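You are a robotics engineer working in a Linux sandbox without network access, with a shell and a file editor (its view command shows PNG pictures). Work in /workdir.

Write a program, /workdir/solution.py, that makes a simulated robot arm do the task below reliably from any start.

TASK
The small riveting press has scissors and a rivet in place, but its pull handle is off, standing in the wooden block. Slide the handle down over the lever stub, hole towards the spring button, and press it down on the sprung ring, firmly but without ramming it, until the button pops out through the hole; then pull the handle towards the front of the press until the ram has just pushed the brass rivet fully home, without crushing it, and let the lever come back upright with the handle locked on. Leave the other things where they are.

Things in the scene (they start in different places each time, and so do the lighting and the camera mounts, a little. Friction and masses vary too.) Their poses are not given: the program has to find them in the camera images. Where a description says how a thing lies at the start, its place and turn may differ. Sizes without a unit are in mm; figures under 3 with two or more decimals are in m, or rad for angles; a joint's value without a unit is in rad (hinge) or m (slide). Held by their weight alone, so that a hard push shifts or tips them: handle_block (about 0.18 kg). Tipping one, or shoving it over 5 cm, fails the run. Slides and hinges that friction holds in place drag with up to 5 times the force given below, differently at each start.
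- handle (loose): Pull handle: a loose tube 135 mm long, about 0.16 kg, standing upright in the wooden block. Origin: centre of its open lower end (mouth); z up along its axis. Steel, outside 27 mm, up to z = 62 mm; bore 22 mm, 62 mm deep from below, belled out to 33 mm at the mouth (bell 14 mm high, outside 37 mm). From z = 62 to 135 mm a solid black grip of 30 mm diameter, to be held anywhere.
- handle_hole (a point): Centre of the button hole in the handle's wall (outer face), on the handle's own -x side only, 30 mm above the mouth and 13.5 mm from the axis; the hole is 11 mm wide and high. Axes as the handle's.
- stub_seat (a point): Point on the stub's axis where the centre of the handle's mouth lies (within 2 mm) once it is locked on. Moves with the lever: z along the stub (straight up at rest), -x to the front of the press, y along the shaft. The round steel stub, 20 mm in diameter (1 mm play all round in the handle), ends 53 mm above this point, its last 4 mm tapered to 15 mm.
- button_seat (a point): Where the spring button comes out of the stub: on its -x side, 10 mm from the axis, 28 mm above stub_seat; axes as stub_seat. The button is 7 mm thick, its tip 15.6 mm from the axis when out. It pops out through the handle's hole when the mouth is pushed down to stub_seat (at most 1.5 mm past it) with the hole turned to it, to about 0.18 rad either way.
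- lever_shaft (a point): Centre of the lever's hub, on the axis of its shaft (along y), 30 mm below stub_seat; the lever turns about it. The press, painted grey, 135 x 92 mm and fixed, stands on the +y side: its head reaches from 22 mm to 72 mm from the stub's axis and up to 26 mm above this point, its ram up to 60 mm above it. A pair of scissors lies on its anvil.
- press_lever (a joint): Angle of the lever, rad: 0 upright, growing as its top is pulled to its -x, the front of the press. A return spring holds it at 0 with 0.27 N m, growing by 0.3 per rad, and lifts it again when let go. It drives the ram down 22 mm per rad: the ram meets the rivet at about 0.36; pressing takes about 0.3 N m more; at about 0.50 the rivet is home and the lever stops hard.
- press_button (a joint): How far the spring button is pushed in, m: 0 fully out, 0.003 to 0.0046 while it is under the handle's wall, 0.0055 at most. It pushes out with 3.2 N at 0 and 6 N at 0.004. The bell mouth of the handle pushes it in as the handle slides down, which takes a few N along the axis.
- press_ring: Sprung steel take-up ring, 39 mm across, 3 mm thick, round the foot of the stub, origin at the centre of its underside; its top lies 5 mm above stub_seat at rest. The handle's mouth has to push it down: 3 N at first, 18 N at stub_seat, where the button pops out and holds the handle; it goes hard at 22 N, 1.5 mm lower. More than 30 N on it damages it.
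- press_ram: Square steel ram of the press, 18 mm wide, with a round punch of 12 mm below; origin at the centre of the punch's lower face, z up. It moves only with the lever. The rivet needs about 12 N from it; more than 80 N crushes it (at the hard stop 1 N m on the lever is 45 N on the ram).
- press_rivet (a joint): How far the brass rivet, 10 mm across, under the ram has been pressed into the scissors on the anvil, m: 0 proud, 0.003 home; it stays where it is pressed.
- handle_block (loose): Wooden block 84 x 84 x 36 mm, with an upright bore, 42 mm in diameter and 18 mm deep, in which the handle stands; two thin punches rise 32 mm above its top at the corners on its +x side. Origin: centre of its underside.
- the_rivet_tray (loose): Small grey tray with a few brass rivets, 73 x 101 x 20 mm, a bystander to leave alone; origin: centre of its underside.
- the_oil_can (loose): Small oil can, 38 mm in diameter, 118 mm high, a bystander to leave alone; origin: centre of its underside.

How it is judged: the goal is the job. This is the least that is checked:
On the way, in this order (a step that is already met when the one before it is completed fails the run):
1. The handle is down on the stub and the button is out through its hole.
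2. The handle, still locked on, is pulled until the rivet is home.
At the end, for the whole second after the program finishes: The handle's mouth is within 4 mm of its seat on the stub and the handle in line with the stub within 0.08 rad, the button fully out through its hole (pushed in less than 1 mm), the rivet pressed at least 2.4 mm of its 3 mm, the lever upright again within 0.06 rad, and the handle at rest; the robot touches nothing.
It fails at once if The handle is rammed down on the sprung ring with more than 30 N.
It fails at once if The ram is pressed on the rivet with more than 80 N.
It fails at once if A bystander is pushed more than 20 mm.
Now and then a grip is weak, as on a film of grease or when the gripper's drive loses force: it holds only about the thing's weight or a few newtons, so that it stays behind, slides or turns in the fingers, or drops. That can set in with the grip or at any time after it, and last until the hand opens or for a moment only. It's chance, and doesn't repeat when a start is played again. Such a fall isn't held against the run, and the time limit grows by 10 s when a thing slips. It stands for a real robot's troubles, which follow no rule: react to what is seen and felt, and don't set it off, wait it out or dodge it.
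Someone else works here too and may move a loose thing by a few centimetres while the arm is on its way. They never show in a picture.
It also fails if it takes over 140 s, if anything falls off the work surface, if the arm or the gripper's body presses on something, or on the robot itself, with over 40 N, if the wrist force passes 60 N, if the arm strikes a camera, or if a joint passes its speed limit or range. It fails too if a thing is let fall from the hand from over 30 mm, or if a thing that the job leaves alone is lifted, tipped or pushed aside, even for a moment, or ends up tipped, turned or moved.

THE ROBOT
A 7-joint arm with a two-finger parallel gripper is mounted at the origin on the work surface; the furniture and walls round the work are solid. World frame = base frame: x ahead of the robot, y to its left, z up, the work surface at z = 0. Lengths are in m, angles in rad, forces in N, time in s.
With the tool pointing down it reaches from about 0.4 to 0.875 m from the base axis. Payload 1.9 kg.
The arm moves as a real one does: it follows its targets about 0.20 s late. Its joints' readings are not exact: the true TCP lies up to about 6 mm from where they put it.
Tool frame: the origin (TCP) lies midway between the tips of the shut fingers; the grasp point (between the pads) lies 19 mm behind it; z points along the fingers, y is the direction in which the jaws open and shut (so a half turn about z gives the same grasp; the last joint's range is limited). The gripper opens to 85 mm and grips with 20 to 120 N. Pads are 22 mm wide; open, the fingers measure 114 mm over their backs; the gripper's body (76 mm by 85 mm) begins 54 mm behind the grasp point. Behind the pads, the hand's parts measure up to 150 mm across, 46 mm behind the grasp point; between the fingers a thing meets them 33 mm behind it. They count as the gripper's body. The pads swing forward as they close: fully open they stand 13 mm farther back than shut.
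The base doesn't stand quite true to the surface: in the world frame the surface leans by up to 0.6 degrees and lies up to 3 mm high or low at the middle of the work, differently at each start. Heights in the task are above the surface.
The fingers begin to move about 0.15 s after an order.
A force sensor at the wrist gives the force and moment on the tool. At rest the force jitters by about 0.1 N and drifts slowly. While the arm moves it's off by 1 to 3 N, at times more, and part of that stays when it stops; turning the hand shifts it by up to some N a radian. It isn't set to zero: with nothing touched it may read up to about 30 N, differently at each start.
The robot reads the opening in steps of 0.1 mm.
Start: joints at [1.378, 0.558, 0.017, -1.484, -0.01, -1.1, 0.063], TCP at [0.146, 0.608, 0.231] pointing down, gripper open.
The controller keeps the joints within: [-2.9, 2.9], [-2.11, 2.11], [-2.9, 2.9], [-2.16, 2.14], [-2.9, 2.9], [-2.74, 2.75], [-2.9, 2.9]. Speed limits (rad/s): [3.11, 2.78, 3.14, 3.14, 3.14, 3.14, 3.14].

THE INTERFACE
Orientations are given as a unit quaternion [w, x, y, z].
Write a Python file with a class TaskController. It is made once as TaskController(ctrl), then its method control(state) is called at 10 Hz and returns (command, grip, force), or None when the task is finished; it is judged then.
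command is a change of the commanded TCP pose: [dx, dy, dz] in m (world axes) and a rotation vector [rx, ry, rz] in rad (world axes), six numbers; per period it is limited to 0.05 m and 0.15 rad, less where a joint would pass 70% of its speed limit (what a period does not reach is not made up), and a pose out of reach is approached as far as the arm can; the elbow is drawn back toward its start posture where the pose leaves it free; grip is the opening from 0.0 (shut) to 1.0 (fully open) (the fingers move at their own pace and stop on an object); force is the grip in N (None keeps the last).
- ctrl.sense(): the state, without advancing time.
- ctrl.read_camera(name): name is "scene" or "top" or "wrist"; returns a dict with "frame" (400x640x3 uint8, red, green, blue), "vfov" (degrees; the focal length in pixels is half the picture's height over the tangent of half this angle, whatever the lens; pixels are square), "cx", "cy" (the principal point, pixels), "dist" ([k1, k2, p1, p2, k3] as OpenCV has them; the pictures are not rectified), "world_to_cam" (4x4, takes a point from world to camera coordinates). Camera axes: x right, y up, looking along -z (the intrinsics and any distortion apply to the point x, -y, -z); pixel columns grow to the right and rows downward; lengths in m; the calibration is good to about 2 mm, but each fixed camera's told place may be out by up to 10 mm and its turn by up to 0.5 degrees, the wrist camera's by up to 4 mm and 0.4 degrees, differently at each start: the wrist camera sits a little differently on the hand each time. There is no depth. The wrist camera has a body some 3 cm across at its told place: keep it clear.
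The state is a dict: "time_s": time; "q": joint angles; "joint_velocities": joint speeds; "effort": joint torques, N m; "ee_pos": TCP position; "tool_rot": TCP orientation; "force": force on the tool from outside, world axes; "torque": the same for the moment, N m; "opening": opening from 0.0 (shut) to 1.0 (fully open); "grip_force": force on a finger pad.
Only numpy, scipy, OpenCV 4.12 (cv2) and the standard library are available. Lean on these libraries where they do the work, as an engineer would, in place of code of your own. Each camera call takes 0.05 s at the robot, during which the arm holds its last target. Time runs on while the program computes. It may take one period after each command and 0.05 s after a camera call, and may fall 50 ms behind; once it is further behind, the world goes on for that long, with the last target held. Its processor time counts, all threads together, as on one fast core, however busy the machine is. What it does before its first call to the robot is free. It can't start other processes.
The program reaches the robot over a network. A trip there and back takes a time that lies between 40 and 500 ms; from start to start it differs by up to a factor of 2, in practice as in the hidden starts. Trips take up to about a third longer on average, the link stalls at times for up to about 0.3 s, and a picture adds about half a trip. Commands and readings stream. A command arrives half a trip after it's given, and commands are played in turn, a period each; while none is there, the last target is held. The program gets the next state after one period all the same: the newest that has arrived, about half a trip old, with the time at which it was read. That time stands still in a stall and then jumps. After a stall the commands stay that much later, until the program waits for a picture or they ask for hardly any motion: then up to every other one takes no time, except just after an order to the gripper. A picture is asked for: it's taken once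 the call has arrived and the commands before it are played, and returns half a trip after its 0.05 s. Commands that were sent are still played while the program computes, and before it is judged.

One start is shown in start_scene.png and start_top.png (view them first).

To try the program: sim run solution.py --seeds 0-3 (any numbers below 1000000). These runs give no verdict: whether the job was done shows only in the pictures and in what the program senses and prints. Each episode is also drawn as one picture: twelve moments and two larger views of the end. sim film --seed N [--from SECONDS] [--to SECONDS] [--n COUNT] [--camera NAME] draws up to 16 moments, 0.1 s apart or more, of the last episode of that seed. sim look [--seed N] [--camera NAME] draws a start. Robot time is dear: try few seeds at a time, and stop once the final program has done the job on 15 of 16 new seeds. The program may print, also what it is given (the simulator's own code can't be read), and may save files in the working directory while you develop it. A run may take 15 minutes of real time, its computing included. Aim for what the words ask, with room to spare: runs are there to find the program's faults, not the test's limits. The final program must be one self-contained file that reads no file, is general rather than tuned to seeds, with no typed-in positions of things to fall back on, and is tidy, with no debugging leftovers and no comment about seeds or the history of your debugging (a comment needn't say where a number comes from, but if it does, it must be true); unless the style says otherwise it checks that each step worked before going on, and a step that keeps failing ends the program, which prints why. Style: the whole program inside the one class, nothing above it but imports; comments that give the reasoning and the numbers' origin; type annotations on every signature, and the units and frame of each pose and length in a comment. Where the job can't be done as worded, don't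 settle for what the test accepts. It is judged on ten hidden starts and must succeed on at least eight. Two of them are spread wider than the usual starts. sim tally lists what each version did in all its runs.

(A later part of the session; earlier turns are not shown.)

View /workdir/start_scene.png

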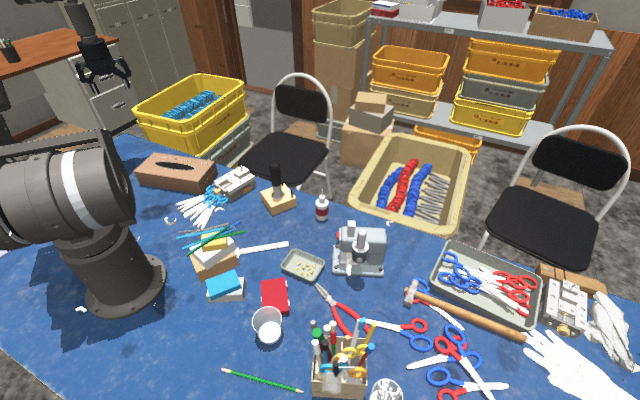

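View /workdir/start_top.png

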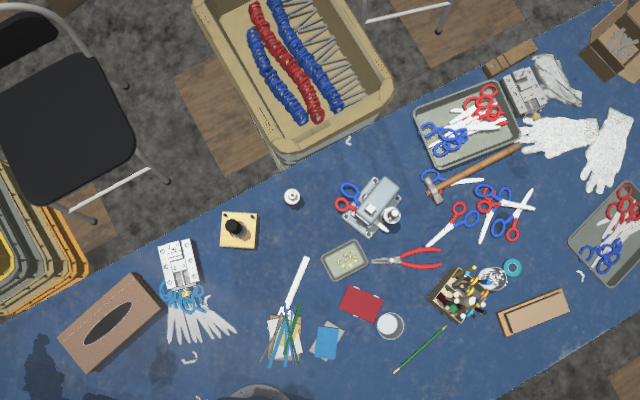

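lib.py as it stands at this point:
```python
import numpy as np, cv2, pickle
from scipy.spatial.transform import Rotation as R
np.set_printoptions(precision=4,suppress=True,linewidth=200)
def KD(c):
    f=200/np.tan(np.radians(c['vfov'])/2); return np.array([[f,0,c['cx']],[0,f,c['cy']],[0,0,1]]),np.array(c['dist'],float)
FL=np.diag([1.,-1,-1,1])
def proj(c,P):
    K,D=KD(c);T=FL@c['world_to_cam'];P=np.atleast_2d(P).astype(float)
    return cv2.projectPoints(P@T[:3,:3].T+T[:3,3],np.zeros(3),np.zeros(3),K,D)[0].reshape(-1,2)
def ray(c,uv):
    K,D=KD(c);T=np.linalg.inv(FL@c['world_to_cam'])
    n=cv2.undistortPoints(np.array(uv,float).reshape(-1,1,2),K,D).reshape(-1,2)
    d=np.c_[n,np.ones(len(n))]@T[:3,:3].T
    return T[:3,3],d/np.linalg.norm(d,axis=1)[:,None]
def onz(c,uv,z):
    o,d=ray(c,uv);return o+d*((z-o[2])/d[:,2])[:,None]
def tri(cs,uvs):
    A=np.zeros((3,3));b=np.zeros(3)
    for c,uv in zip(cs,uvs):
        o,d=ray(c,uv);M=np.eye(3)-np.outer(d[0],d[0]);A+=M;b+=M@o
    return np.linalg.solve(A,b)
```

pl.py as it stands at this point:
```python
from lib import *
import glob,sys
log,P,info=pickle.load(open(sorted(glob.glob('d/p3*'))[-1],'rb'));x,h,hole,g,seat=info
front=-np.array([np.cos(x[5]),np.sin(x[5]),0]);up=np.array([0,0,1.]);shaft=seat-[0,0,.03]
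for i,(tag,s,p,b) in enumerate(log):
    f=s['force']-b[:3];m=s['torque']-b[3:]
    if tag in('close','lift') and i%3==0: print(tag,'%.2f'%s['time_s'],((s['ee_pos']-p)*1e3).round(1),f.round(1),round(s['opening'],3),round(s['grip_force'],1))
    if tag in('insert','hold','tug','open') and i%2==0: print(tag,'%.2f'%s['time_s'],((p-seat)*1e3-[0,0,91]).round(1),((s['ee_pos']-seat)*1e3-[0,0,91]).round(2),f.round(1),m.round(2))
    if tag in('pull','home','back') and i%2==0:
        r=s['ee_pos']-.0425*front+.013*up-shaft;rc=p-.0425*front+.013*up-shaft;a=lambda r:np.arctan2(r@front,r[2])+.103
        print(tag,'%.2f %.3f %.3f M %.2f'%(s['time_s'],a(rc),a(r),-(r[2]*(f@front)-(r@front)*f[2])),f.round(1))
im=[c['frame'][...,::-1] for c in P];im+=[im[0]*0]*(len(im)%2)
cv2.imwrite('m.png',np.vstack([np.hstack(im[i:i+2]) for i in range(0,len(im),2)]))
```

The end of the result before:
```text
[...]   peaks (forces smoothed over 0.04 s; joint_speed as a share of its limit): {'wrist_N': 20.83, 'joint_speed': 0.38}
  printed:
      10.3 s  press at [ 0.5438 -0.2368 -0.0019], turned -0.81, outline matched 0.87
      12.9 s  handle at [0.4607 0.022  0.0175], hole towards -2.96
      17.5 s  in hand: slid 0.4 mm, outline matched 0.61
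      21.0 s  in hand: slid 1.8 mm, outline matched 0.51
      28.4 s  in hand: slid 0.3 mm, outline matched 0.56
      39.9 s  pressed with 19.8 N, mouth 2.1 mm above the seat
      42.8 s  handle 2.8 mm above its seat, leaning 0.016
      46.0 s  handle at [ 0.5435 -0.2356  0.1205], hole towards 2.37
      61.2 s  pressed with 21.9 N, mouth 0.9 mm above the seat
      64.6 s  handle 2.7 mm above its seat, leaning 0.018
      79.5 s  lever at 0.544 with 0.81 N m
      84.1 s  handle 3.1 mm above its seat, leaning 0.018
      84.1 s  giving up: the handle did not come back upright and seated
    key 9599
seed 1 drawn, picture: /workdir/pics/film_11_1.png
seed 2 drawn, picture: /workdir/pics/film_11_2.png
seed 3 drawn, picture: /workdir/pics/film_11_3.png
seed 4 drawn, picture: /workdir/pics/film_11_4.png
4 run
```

```bash
cd /workdir; cat > pl.py <<'E'
from lib import *
import sys
log,P,said=pickle.load(open(f'd/r_{sys.argv[1]}.pk','rb'));st=int(sys.argv[3]) if len(sys.argv)>3 else 4
k=0
for n,s,p,b in log:
    if set(n)&set(sys.argv[2].split(',')):
        k+=1
        if k%st==0: print(n[-1],'%.1f'%s['time_s'],(p*1e3).round(1),((s['ee_pos']-p)*1e3).round(1),(s['force']-b).round(1),round(s['opening'],3),round(s['grip_force']))
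E
python3 pl.py 3875 sink,press_down 4; python3 pl.py 3875 pull 4;  python3 pl.py 9599 sink,press_down 4
python3 -c "
from lib import *
im=[]
for k,ii in (('3875',(-4,-3,-2,-1)),('9599',(-5,-4,-2,-1))):
  log,P,said=pickle.load(open(f'd/r_{k}.pk','rb'));im.append(np.hstack([cv2.resize(P[i]['frame'][80:,190:450,::-1],None,fx=2,fy=2) for i in ii]))
cv2.imwrite('m.png',np.vstack(im))"
```

View /workdir/m.png

View /workdir/pics/film_11_3.png

```text
sink 33.9 [ 571.8 -290.6  264.6] [0.1 0.3 5.7] [-0.  0. -0.] 0.334 56
sink 34.3 [ 571.8 -290.6  259.8] [ 0.2  0.3 10.5] [ 0.1  0.  -0. ] 0.334 56
sink 34.7 [ 571.8 -290.6  255. ] [ 0.2  0.3 12.3] [ 0.2 -0.2 -0.2] 0.334 56
sink 35.1 [ 571.8 -290.6  250.2] [ 0.3  0.3 14. ] [-0.1  0.   0.5] 0.334 56
sink 35.5 [ 571.8 -290.6  245.4] [ 0.1  0.3 11.7] [-0.4 -0.   0.3] 0.334 56
sink 35.9 [ 571.8 -290.6  240.6] [ 0.1  0.3 11.5] [-0.   0.5  0.2] 0.334 56
sink 36.3 [ 571.8 -290.6  235.8] [ 0.1  0.3 12. ] [-0.   0.4  0.3] 0.334 56
sink 38.0 [ 571.8 -290.6  231.9] [0.1 0.3 3.4] [-0.3  0.3  0.5] 0.334 56
sink 38.4 [ 571.8 -290.6  228.3] [0.1 0.3 7. ] [-0.4  0.3  0.5] 0.334 56
sink 38.8 [ 571.8 -290.6  224.7] [0.3 0.7 9.3] [-0.5  0.1  0.6] 0.334 56
sink 39.2 [ 571.8 -290.6  221.1] [0.2 0.4 8.7] [0.1 1.3 3.5] 0.334 56
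press_down 39.6 [ 571.8 -290.6  218.9] [0.2 0.3 7.4] [-0.1  1.6  3.8] 0.334 56
press_down 40.0 [ 571.8 -290.6  218.1] [0.1 0.3 4.1] [-0.2  0.7  2. ] 0.334 56
press_down 40.4 [ 571.8 -290.6  217.3] [0.2 0.4 2.7] [-0.2  0.2  1.7] 0.334 56
press_down 40.8 [ 571.8 -290.6  216.5] [0.1 0.4 2.6] [-0.5  0.5  1.8] 0.334 56
press_down 41.2 [ 571.8 -290.6  215.7] [0.1 0.2 2.6] [-0.3  1.3  1.7] 0.334 56
press_down 41.6 [ 571.8 -290.6  214.9] [0.2 0.4 2.6] [-0.6  0.6  1.8] 0.334 56
press_down 42.0 [ 571.8 -290.6  214.1] [0.2 0.4 2.7] [-0.6  1.   1.9] 0.334 56
press_down 42.4 [ 571.8 -290.6  213.3] [0.  0.2 2.6] [-0.3  1.9  1.7] 0.334 56
press_down 42.8 [ 571.8 -290.5  212.5] [-0.   0.1  2.6] [-0.6  1.9  1.9] 0.334 56
press_down 43.2 [ 571.8 -290.4  211.7] [-0.   0.   2.7] [-0.7  2.   1.8] 0.334 56
press_down 43.6 [ 571.8 -290.4  210.9] [ 0.1 -0.1  2.9] [-1.2  1.9  5.7] 0.334 56
press_down 44.0 [ 571.8 -290.4  210.1] [0.6 0.3 2.8] [-0.9 -0.1  6. ] 0.334 56
press_down 44.4 [ 571.8 -290.4  209.3] [0.2 0.2 2.7] [-0.6  0.5  6.1] 0.334 56
press_down 44.8 [ 571.8 -290.4  208.5] [0.2 0.2 2.7] [-0.5  0.4  6.1] 0.334 56
press_down 45.2 [ 571.8 -290.4  207.7] [0.2 0.2 2.7] [-0.4  0.3  6.1] 0.334 56
press_down 45.6 [ 571.8 -290.4  206.9] [0.2 0.2 2.6] [-0.5  0.1  6.2] 0.334 56
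press_down 46.0 [ 571.8 -290.4  206.1] [0.2 0.2 2.8] [-0.1  0.2  6.2] 0.334 56
press_down 46.4 [ 571.8 -290.4  205.3] [0.2 0.2 2.6] [-0.1 -0.2  6.1] 0.334 56
press_down 46.8 [ 571.8 -290.4  204.5] [0.2 0.2 2.7] [-0.  -0.3  6.1] 0.334 56
press_down 47.2 [ 571.8 -290.4  203.7] [0.2 0.2 2.7] [ 0.4 -0.9  6.1] 0.334 56
press_down 47.6 [ 571.8 -290.4  202.9] [0.2 0.2 2.6] [ 0.3 -1.1  6. ] 0.334 56
press_down 48.0 [ 571.8 -290.4  202.1] [0.2 0.2 2.6] [ 0.3 -1.1  5.9] 0.334 56
press_down 48.4 [ 571.8 -290.4  201.3] [0.2 0.3 2.6] [ 0.4 -1.   6.1] 0.334 56
press_down 48.8 [ 571.8 -290.4  200.5] [-0.3 -0.1  2.6] [0.3 0.9 6.3] 0.334 56
press_down 49.2 [ 571.8 -290.4  199.7] [-0.2 -0.1  2.6] [-0.3  1.1  6.3] 0.334 56
press_down 49.6 [ 571.8 -290.4  198.9] [0.1 0.  2.7] [-0.3  0.   6.4] 0.334 56
press_down 50.0 [ 571.8 -290.4  198.1] [0.1 0.1 2.8] [-0.1  0.1  7.7] 0.328 78
press_down 50.4 [ 571.8 -290.4  197.5] [0.2 0.2 2.9] [-0.6 -0.1  9.4] 0.328 78
press_down 50.8 [ 571.8 -290.4  196.9] [0.2 0.2 2.9] [-0.8  0.2 10.7] 0.328 78
press_down 51.2 [ 571.8 -290.4  196.5] [0.2 0.2 2.7] [-1.2  0.4 12.5] 0.328 78
press_down 51.6 [ 571.8 -290.4  196.1] [0.2 0.2 2.4] [-1.  0. 11.] 0.328 78
press_down 52.0 [ 571.8 -290.4  195.7] [0.3 0.2 2.6] [-1.6  0.6 11.6] 0.328 78
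press_down 52.4 [ 571.7 -290.4  195.3] [0.4 0.2 2.7] [-2.4  1.3 12.6] 0.328 78
press_down 52.9 [ 571.5 -290.4  195. ] [0.6 0.1 2.8] [-3.   1.9 13.7] 0.328 79
press_down 53.2 [ 571.5 -290.3  194.7] [0.6 0.1 2.6] [-1.4  0.  12.8] 0.328 79
press_down 53.6 [ 571.5 -290.3  194.4] [0.6 0.1 2.7] [-1.4  0.2 14.9] 0.328 79
press_down 54.0 [ 571.5 -290.3  194.2] [0.6 0.1 2.8] [-1.6  0.3 16.4] 0.328 79
press_down 54.4 [ 571.5 -290.3  194. ] [0.6 0.1 2.9] [-1.7  0.7 17.4] 0.328 79
press_down 54.8 [ 571.4 -290.3  193.8] [0.7 0.2 3.1] [-1.8  0.8 17.7] 0.328 79
press_down 55.2 [ 571.4 -290.3  193.6] [0.7 0.1 3.2] [-1.9  0.9 18. ] 0.328 79
wait 55.6 [ 571.3 -290.3  193.4] [0.8 0.1 2.8] [-2.   0.7 19.6] 0.328 79
wait 56.0 [ 571.3 -290.3  193.4] [0.8 0.1 2.8] [-2.2  1.1 19.7] 0.328 79
wait 59.9 [ 551.9 -278.7  220.2] [ 18.6 -11.8   1.1] [-0.1  0.2  1.8] 1.0 0
wait 60.3 [ 551.9 -278.7  220.2] [ 18.4 -11.1   1.6] [ 1.1 -0.4  1.4] 1.0 0
wait 60.7 [ 551.9 -278.7  220.2] [ 1.3 -0.3  2.5] [ 0.2 -0.2  1.2] 1.0 0
wait 61.1 [ 551.9 -278.7  220.2] [-0.3  0.4  2.2] [-0.  -0.1  2.2] 1.0 0
wait 61.5 [ 551.9 -278.7  220.2] [-1.9  1.3 -0.2] [ 0.2 -0.3  2.2] 1.0 0
wait 61.9 [ 551.9 -278.7  220.2] [-0.3  0.5  0.6] [-0.  -0.   1.6] 1.0 0
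wait 62.3 [ 551.9 -278.7  220.2] [0.4 0.2 0.9] [ 0.2 -0.1  1.8] 1.0 0
wait 62.7 [ 551.9 -278.7  220.2] [0.5 0.2 0.9] [-0.   0.   1.7] 1.0 0
pull 63.1 [ 546.3 -275.3  220.9] [ 5.8 -3.1  0.2] [-0.3  0.   0. ] 1.0 0
pull 63.5 [ 538.8 -270.8  221.4] [13.2 -7.5 -0.3] [-0.2  0.1 -0. ] 1.0 0
pull 63.9 [ 531.3 -266.4  221.4] [ 18.3 -10.2  -0.4] [ 0.1 -0.5  0.3] 1.0 0
pull 64.3 [ 523.9 -261.9  220.7] [16.6 -9.5  1.8] [ 1.8 -1.  -1.5] 1.0 1
pull 64.7 [ 516.4 -257.4  219.6] [17.2 -9.9  2.9] [ 1.7 -0.9  0.5] 1.0 1
pull 65.1 [ 509.4 -253.2  218.2] [16.3 -9.4  3.7] [ 1.  -1.4  1.6] 1.0 1
pull 65.4 [ 504.9 -250.5  217.3] [14.  -8.   3.7] [ 0.9 -0.8  2.3] 1.0 1
pull 65.9 [ 502.1 -248.9  216.8] [ 8.3 -4.5  2.6] [ 1.3 -1.   2.4] 1.0 1
pull 66.3 [ 499.7 -247.4  216.3] [ 6.  -3.2  2.1] [ 1.2 -1.1  1.4] 1.0 1
pull 66.7 [ 497.4 -246.   215.5] [ 5.2 -2.7  2.2] [ 1.1 -1.2  0.7] 1.0 1
pull 67.1 [ 495.3 -244.8  214.6] [ 5.  -2.6  2.6] [ 1.4 -1.5 -0.3] 1.0 1
pull 67.5 [ 493.3 -243.6  213.6] [ 4.8 -2.4  3. ] [ 2.7 -1.7 -0.7] 1.0 1
pull 67.9 [ 491.3 -242.4  212.8] [ 4.6 -2.3  3.1] [ 2.6 -1.5  1.8] 1.0 2
pull 68.3 [ 489.3 -241.2  212.2] [ 4.5 -2.3  2.6] [ 2.3 -1.   3.3] 1.0 2
pull 68.7 [ 487.8 -240.3  212. ] [ 4.1 -2.   1.9] [ 1.7 -1.   4.2] 1.0 2
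pull 69.1 [ 486.6 -239.6  212. ] [ 3.2 -1.5  1.2] [ 2.4 -1.4  3.9] 1.0 2
pull 69.4 [ 485.9 -239.2  211.9] [ 2.4 -1.   1. ] [ 2.8 -1.4  1.9] 1.0 2
pull 69.9 [ 485.4 -238.9  211.5] [ 1.4 -0.4  1.3] [ 2.4 -1.2 -0. ] 1.0 1
pull 70.3 [ 485.  -238.6  211. ] [ 1.2 -0.3  1.8] [ 3.  -1.8 -0.4] 1.0 1
pull 70.7 [ 484.5 -238.3  210.6] [ 1.1 -0.3  1.9] [ 1.7 -1.1  0.7] 1.0 1
pull 71.1 [ 483.9 -237.9  210.3] [ 1.4 -0.5  1.8] [ 2.  -1.1  2. ] 1.0 1
pull 71.5 [ 483.2 -237.5  210.3] [ 1.6 -0.6  1.4] [ 1.9 -1.1  3.5] 1.0 2
pull 71.9 [ 482.5 -237.1  210.4] [ 1.7 -0.6  1. ] [ 2.  -1.   3.7] 1.0 2
pull 72.3 [ 481.8 -236.7  210.3] [ 1.7 -0.6  0.9] [ 2.1 -1.3  2.8] 1.0 2
pull 72.7 [ 481.2 -236.3  210.1] [ 1.6 -0.5  1.1] [ 2.9 -1.7  1.1] 1.0 2
pull 73.1 [ 480.7 -236.1  209.6] [ 1.4 -0.4  1.6] [ 3.3 -2.1 -0. ] 1.0 2
pull 73.5 [ 480.3 -235.8  209. ] [ 1.1 -0.2  2.1] [ 3.5 -2.3 -0.7] 1.0 2
pull 73.9 [ 479.9 -235.6  208.4] [ 1.  -0.2  2.3] [ 3.2 -2.2 -0.1] 1.0 2
pull 74.3 [ 479.4 -235.3  208. ] [ 1.1 -0.3  2.2] [ 2.9 -1.6  1.4] 1.0 2
pull 74.7 [ 478.8 -234.9  207.8] [ 1.3 -0.4  1.9] [ 2.3 -1.4  2.9] 1.0 2
pull 75.1 [ 478.1 -234.5  207.9] [ 1.5 -0.6  1.2] [ 1.4 -1.   4.6] 1.0 2
pull 75.5 [ 477.2 -234.   208.1] [ 1.8 -0.7  0.4] [ 1.6 -1.1  4.1] 1.0 2
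pull 75.9 [ 476.6 -233.6  207.8] [ 1.8 -0.6  0.9] [ 3.  -1.9  0.9] 1.0 2
pull 76.3 [ 476.2 -233.4  207.3] [ 1.3 -0.3  1.6] [ 3.8 -2.3 -0.6] 1.0 2
pull 76.7 [ 475.9 -233.1  206.7] [ 1.1 -0.2  2.2] [ 3.5 -2.  -0.3] 1.0 2
pull 77.1 [ 475.4 -232.9  206.1] [ 1.1 -0.3  2.4] [ 3.9 -2.   1.1] 1.0 2
wait 77.5 [ 475.2 -232.8  205.9] [ 1.1 -0.2  2.1] [ 4.  -2.5  3.4] 1.0 3
pull 77.9 [ 477.2 -234.   207.1] [-1.2  1.1  0.4] [ 4.3 -2.6  5.9] 1.0 4
pull 78.3 [ 485.5 -238.9  211.7] [-9.6  6.1 -4.4] [ 4.3 -2.6  7.2] 1.0 4
pull 78.7 [ 494.  -244.   215.5] [-18.2  11.2  -8.2] [ 4.3 -2.7  7.2] 1.0 4
pull 79.1 [ 502.8 -249.2  218.6] [-21.1  13.7  -6.4] [ 0.8 -0.4  1.1] 1.0 1
pull 79.5 [ 511.7 -254.6  220.9] [-19.1  12.9  -5.4] [ 0.4 -1.4  2.3] 1.0 1
pull 79.9 [ 520.7 -260.   222.5] [-19.2  12.2  -3.6] [ 1.4 -0.4  1.1] 1.0 1
pull 80.3 [ 529.8 -265.4  223.4] [-19.7  12.3  -2. ] [ 1.1 -0.4  0.4] 1.0 1
pull 80.7 [ 538.9 -270.9  223.5] [-20.   12.4  -0.3] [1.3 0.1 0.9] 1.0 1
pull 81.1 [ 548.  -276.4  222.8] [-20.   12.4   1.4] [ 0.4 -0.3  1.9] 1.0 1
sink 24.8 [ 543.8 -236.8  264. ] [0.2 0.3 5.7] [ 0.1 -0.  -0. ] 0.328 79
sink 25.2 [ 543.8 -236.8  259.2] [0.2 0.3 9.4] [ 0.3  0.2 -0.1] 0.328 79
sink 25.6 [ 543.8 -236.8  254.4] [ 0.2  0.3 11. ] [-0.1  0.  -0.3] 0.328 79
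sink 26.0 [ 543.8 -236.8  249.6] [ 0.2  0.3 10.1] [-0.3 -0.2  0.1] 0.328 79
sink 26.4 [ 543.8 -236.8  244.8] [0.2 0.3 9.2] [-0.2 -0.1 -0.1] 0.328 79
sink 26.8 [ 543.8 -236.8  240. ] [0.1 0.3 9.1] [ 0.2 -0.  -0.1] 0.328 79
sink 27.2 [ 543.8 -236.8  235.2] [0.2 0.3 9.3] [0.2 0.5 0.1] 0.328 79
sink 28.7 [ 543.8 -236.8  231.3] [0.1 0.3 3.5] [-0.8  0.3  2.2] 0.328 79
sink 29.0 [ 543.8 -236.8  227.7] [0.1 0.3 6.9] [-1.1  0.6  2.8] 0.328 79
sink 29.5 [ 543.8 -236.8  224.1] [0.2 0.4 6.8] [-0.8  0.9  3.4] 0.328 79
sink 29.8 [ 543.8 -236.8  220.5] [0.2 0.3 7. ] [-1.2  0.6  4.4] 0.328 79
sink 30.2 [ 543.8 -236.8  216.9] [0.1 0.4 7. ] [-1.1  1.1  1.7] 0.328 79
press_down 30.7 [ 543.8 -236.8  216.1] [0.1 0.4 4.2] [-1.   1.9  1.4] 0.328 79
press_down 31.1 [ 543.8 -236.8  215.3] [0.1 0.4 2.3] [-1.6  1.1  1.4] 0.328 79
press_down 31.4 [ 543.8 -236.8  214.5] [0.1 0.2 2.3] [-1.8  2.   1.2] 0.328 79
press_down 31.8 [ 543.7 -236.7  213.7] [0.2 0.2 2.5] [-2.5  1.8  4.1] 0.328 79
press_down 32.2 [ 543.6 -236.7  212.9] [0.4 0.3 2.5] [-2.9  1.6  6.7] 0.328 79
press_down 32.6 [ 543.4 -236.6  212.2] [0.5 0.1 2.6] [-3.   2.4  8. ] 0.328 79
press_down 33.0 [ 543.2 -236.5  211.6] [0.7 0.1 2.6] [-3.   2.5  9.6] 0.328 80
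press_down 33.5 [ 543.1 -236.4  211.1] [0.8 0.  2.5] [-3.   2.3 11.7] 0.328 80
press_down 33.8 [ 542.9 -236.3  210.7] [ 1.  -0.   2.5] [-2.6  2.4 12.3] 0.328 80
press_down 34.2 [ 542.9 -236.3  210.4] [0.9 0.1 2.3] [-2.1  2.  10. ] 0.328 80
press_down 34.6 [ 542.8 -236.2  209.9] [1.  0.  2.6] [-2.   1.9 11.5] 0.328 80
press_down 35.0 [ 542.7 -236.2  209.5] [ 1.  -0.   2.8] [-2.   1.9 12. ] 0.328 80
press_down 35.4 [ 542.7 -236.1  209.1] [ 1.1 -0.1  3. ] [-2.3  1.7 13.1] 0.328 80
press_down 35.8 [ 542.6 -236.1  208.8] [ 1.4 -0.2  2.6] [-1.1  0.9 12.8] 0.328 80
press_down 36.2 [ 542.6 -236.1  208.5] [ 1.5 -0.2  2.8] [-2.   1.  13.3] 0.328 80
press_down 36.6 [ 542.4 -236.1  208.1] [ 1.7 -0.3  3.1] [-2.9  1.2 13.4] 0.328 80
press_down 37.0 [ 542.4 -236.1  207.9] [ 1.7 -0.5  3.1] [-1.3  2.2 16.4] 0.328 80
press_down 37.3 [ 542.4 -236.   207.8] [ 1.7 -0.6  3.3] [-1.7  2.2 16.6] 0.328 80
press_down 37.8 [ 542.3 -236.   207.6] [ 2.  -0.7  3.5] [-2.2  1.6 16.7] 0.328 80
press_down 38.2 [ 542.3 -236.   207.4] [ 1.9 -0.7  3.4] [-0.8  1.4 18.3] 0.328 80
press_down 38.6 [ 542.3 -236.   207.2] [ 1.9 -0.7  3.5] [-0.7  1.3 18.3] 0.328 80
wait 39.1 [ 542.3 -236.   207. ] [ 2.  -0.7  3.3] [-1.1  1.5 19.7] 0.328 80
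wait 39.4 [ 542.3 -236.   207. ] [ 2.  -0.7  3.2] [-1.6  1.6 19.8] 0.328 80
press_down 49.2 [ 543.6 -235.3  211.3] [-0.9  0.9  0.6] [ 2.9 -0.1  6.3] 0.328 78
press_down 49.6 [ 543.9 -235.3  210.8] [-2.   1.   0.6] [ 4.5 -0.3 14.3] 0.328 79
press_down 49.9 [ 544.  -235.3  210.5] [-2.   0.8  0.7] [ 2.4  0.1 16.4] 0.328 79
press_down 50.4 [ 544.1 -235.3  209.7] [-1.5  0.8  0.6] [-0.8  0.6  0.4] 0.346 10
press_down 50.8 [ 544.  -235.3  208.9] [-0.3 -0.1  2.4] [-2.8 -1.4  2.6] 0.328 79
press_down 51.1 [ 543.8 -235.3  208.2] [ 0.1 -0.2  2.8] [-3.2 -0.9  9.1] 0.328 79
press_down 51.5 [ 543.7 -235.3  207.8] [ 0.2 -0.1  3. ] [-1.8 -1.5 13.2] 0.328 79
press_down 52.0 [ 543.6 -235.3  207.5] [ 0.4 -0.3  3.1] [-2.4 -0.4 15.8] 0.328 79
press_down 52.4 [ 543.5 -235.3  207.3] [ 0.5 -0.3  3.1] [-2.9 -0.9 17.4] 0.328 80
press_down 52.8 [ 543.3 -235.3  207.1] [ 0.7 -0.4  3.2] [-2.5 -0.3 17.7] 0.328 80
press_down 53.1 [ 543.2 -235.3  206.9] [ 0.8 -0.3  3.3] [-2.3 -0.9 18.1] 0.328 80
press_down 53.5 [ 543.  -235.3  206.7] [ 1.  -0.4  3.4] [-2.9 -0.3 18.4] 0.328 80
press_down 53.9 [ 542.9 -235.3  206.5] [ 1.2 -0.5  3.5] [-2.8  0.2 18.5] 0.328 80
press_down 54.4 [ 542.7 -235.3  206.3] [ 1.3 -0.5  3.7] [-3.   0.3 18.7] 0.328 80
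press_down 54.8 [ 542.6 -235.3  206.1] [ 1.5 -0.7  3.8] [-2.8  1.5 18.9] 0.328 80
press_down 55.1 [ 542.3 -235.3  205.9] [ 1.8 -0.6  4. ] [-3.4  0.6 18.8] 0.328 80
press_down 55.5 [ 542.1 -235.3  205.7] [ 2.1 -0.6  4.2] [-3.4  0.1 18.8] 0.328 80
press_down 55.9 [ 541.8 -235.3  205.5] [ 2.5 -0.7  4.4] [-3.6  0.9 19. ] 0.328 80
press_down 56.4 [ 541.6 -235.3  205.3] [ 2.8 -0.9  4.6] [-3.6  1.7 18.8] 0.328 80
press_down 56.8 [ 541.4 -235.2  205.1] [ 3.2 -1.   4.8] [-2.9  1.  18.8] 0.328 80
press_down 57.1 [ 541.3 -235.2  204.9] [ 3.4 -1.1  5. ] [-2.9  1.5 18.9] 0.328 80
press_down 57.5 [ 541.1 -235.2  204.7] [ 3.9 -1.1  5.2] [-3.3  0.6 18.7] 0.328 80
press_down 58.0 [ 540.9 -235.2  204.5] [ 4.1 -1.1  5.5] [-3.8  0.6 18.6] 0.328 80
press_down 58.4 [ 540.7 -235.2  204.3] [ 4.5 -1.2  5.7] [-3.   1.  18.5] 0.328 80
press_down 58.8 [ 540.4 -235.2  204.1] [ 4.9 -1.4  5.9] [-3.9  1.6 18.5] 0.328 80
press_down 59.2 [ 540.1 -235.2  203.9] [ 5.2 -1.6  6.1] [-4.3  2.3 18.4] 0.328 80
press_down 59.5 [ 539.7 -235.1  203.7] [ 5.6 -1.6  6.3] [-4.5  1.8 18.9] 0.328 80
press_down 60.0 [ 539.3 -235.   203.5] [ 6.1 -1.8  6.5] [-5.5  2.3 18.5] 0.328 80
press_down 60.4 [ 538.9 -234.9  203.3] [ 6.3 -1.9  6.2] [-3.6  2.7 20.4] 0.328 80
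wait 60.8 [ 538.9 -234.9  203.3] [ 6.2 -1.9  5.9] [-2.8  2.8 21.3] 0.328 80
wait 61.1 [ 538.9 -234.9  203.3] [ 6.2 -1.8  5.7] [-3.2  2.  21.9] 0.328 80
```

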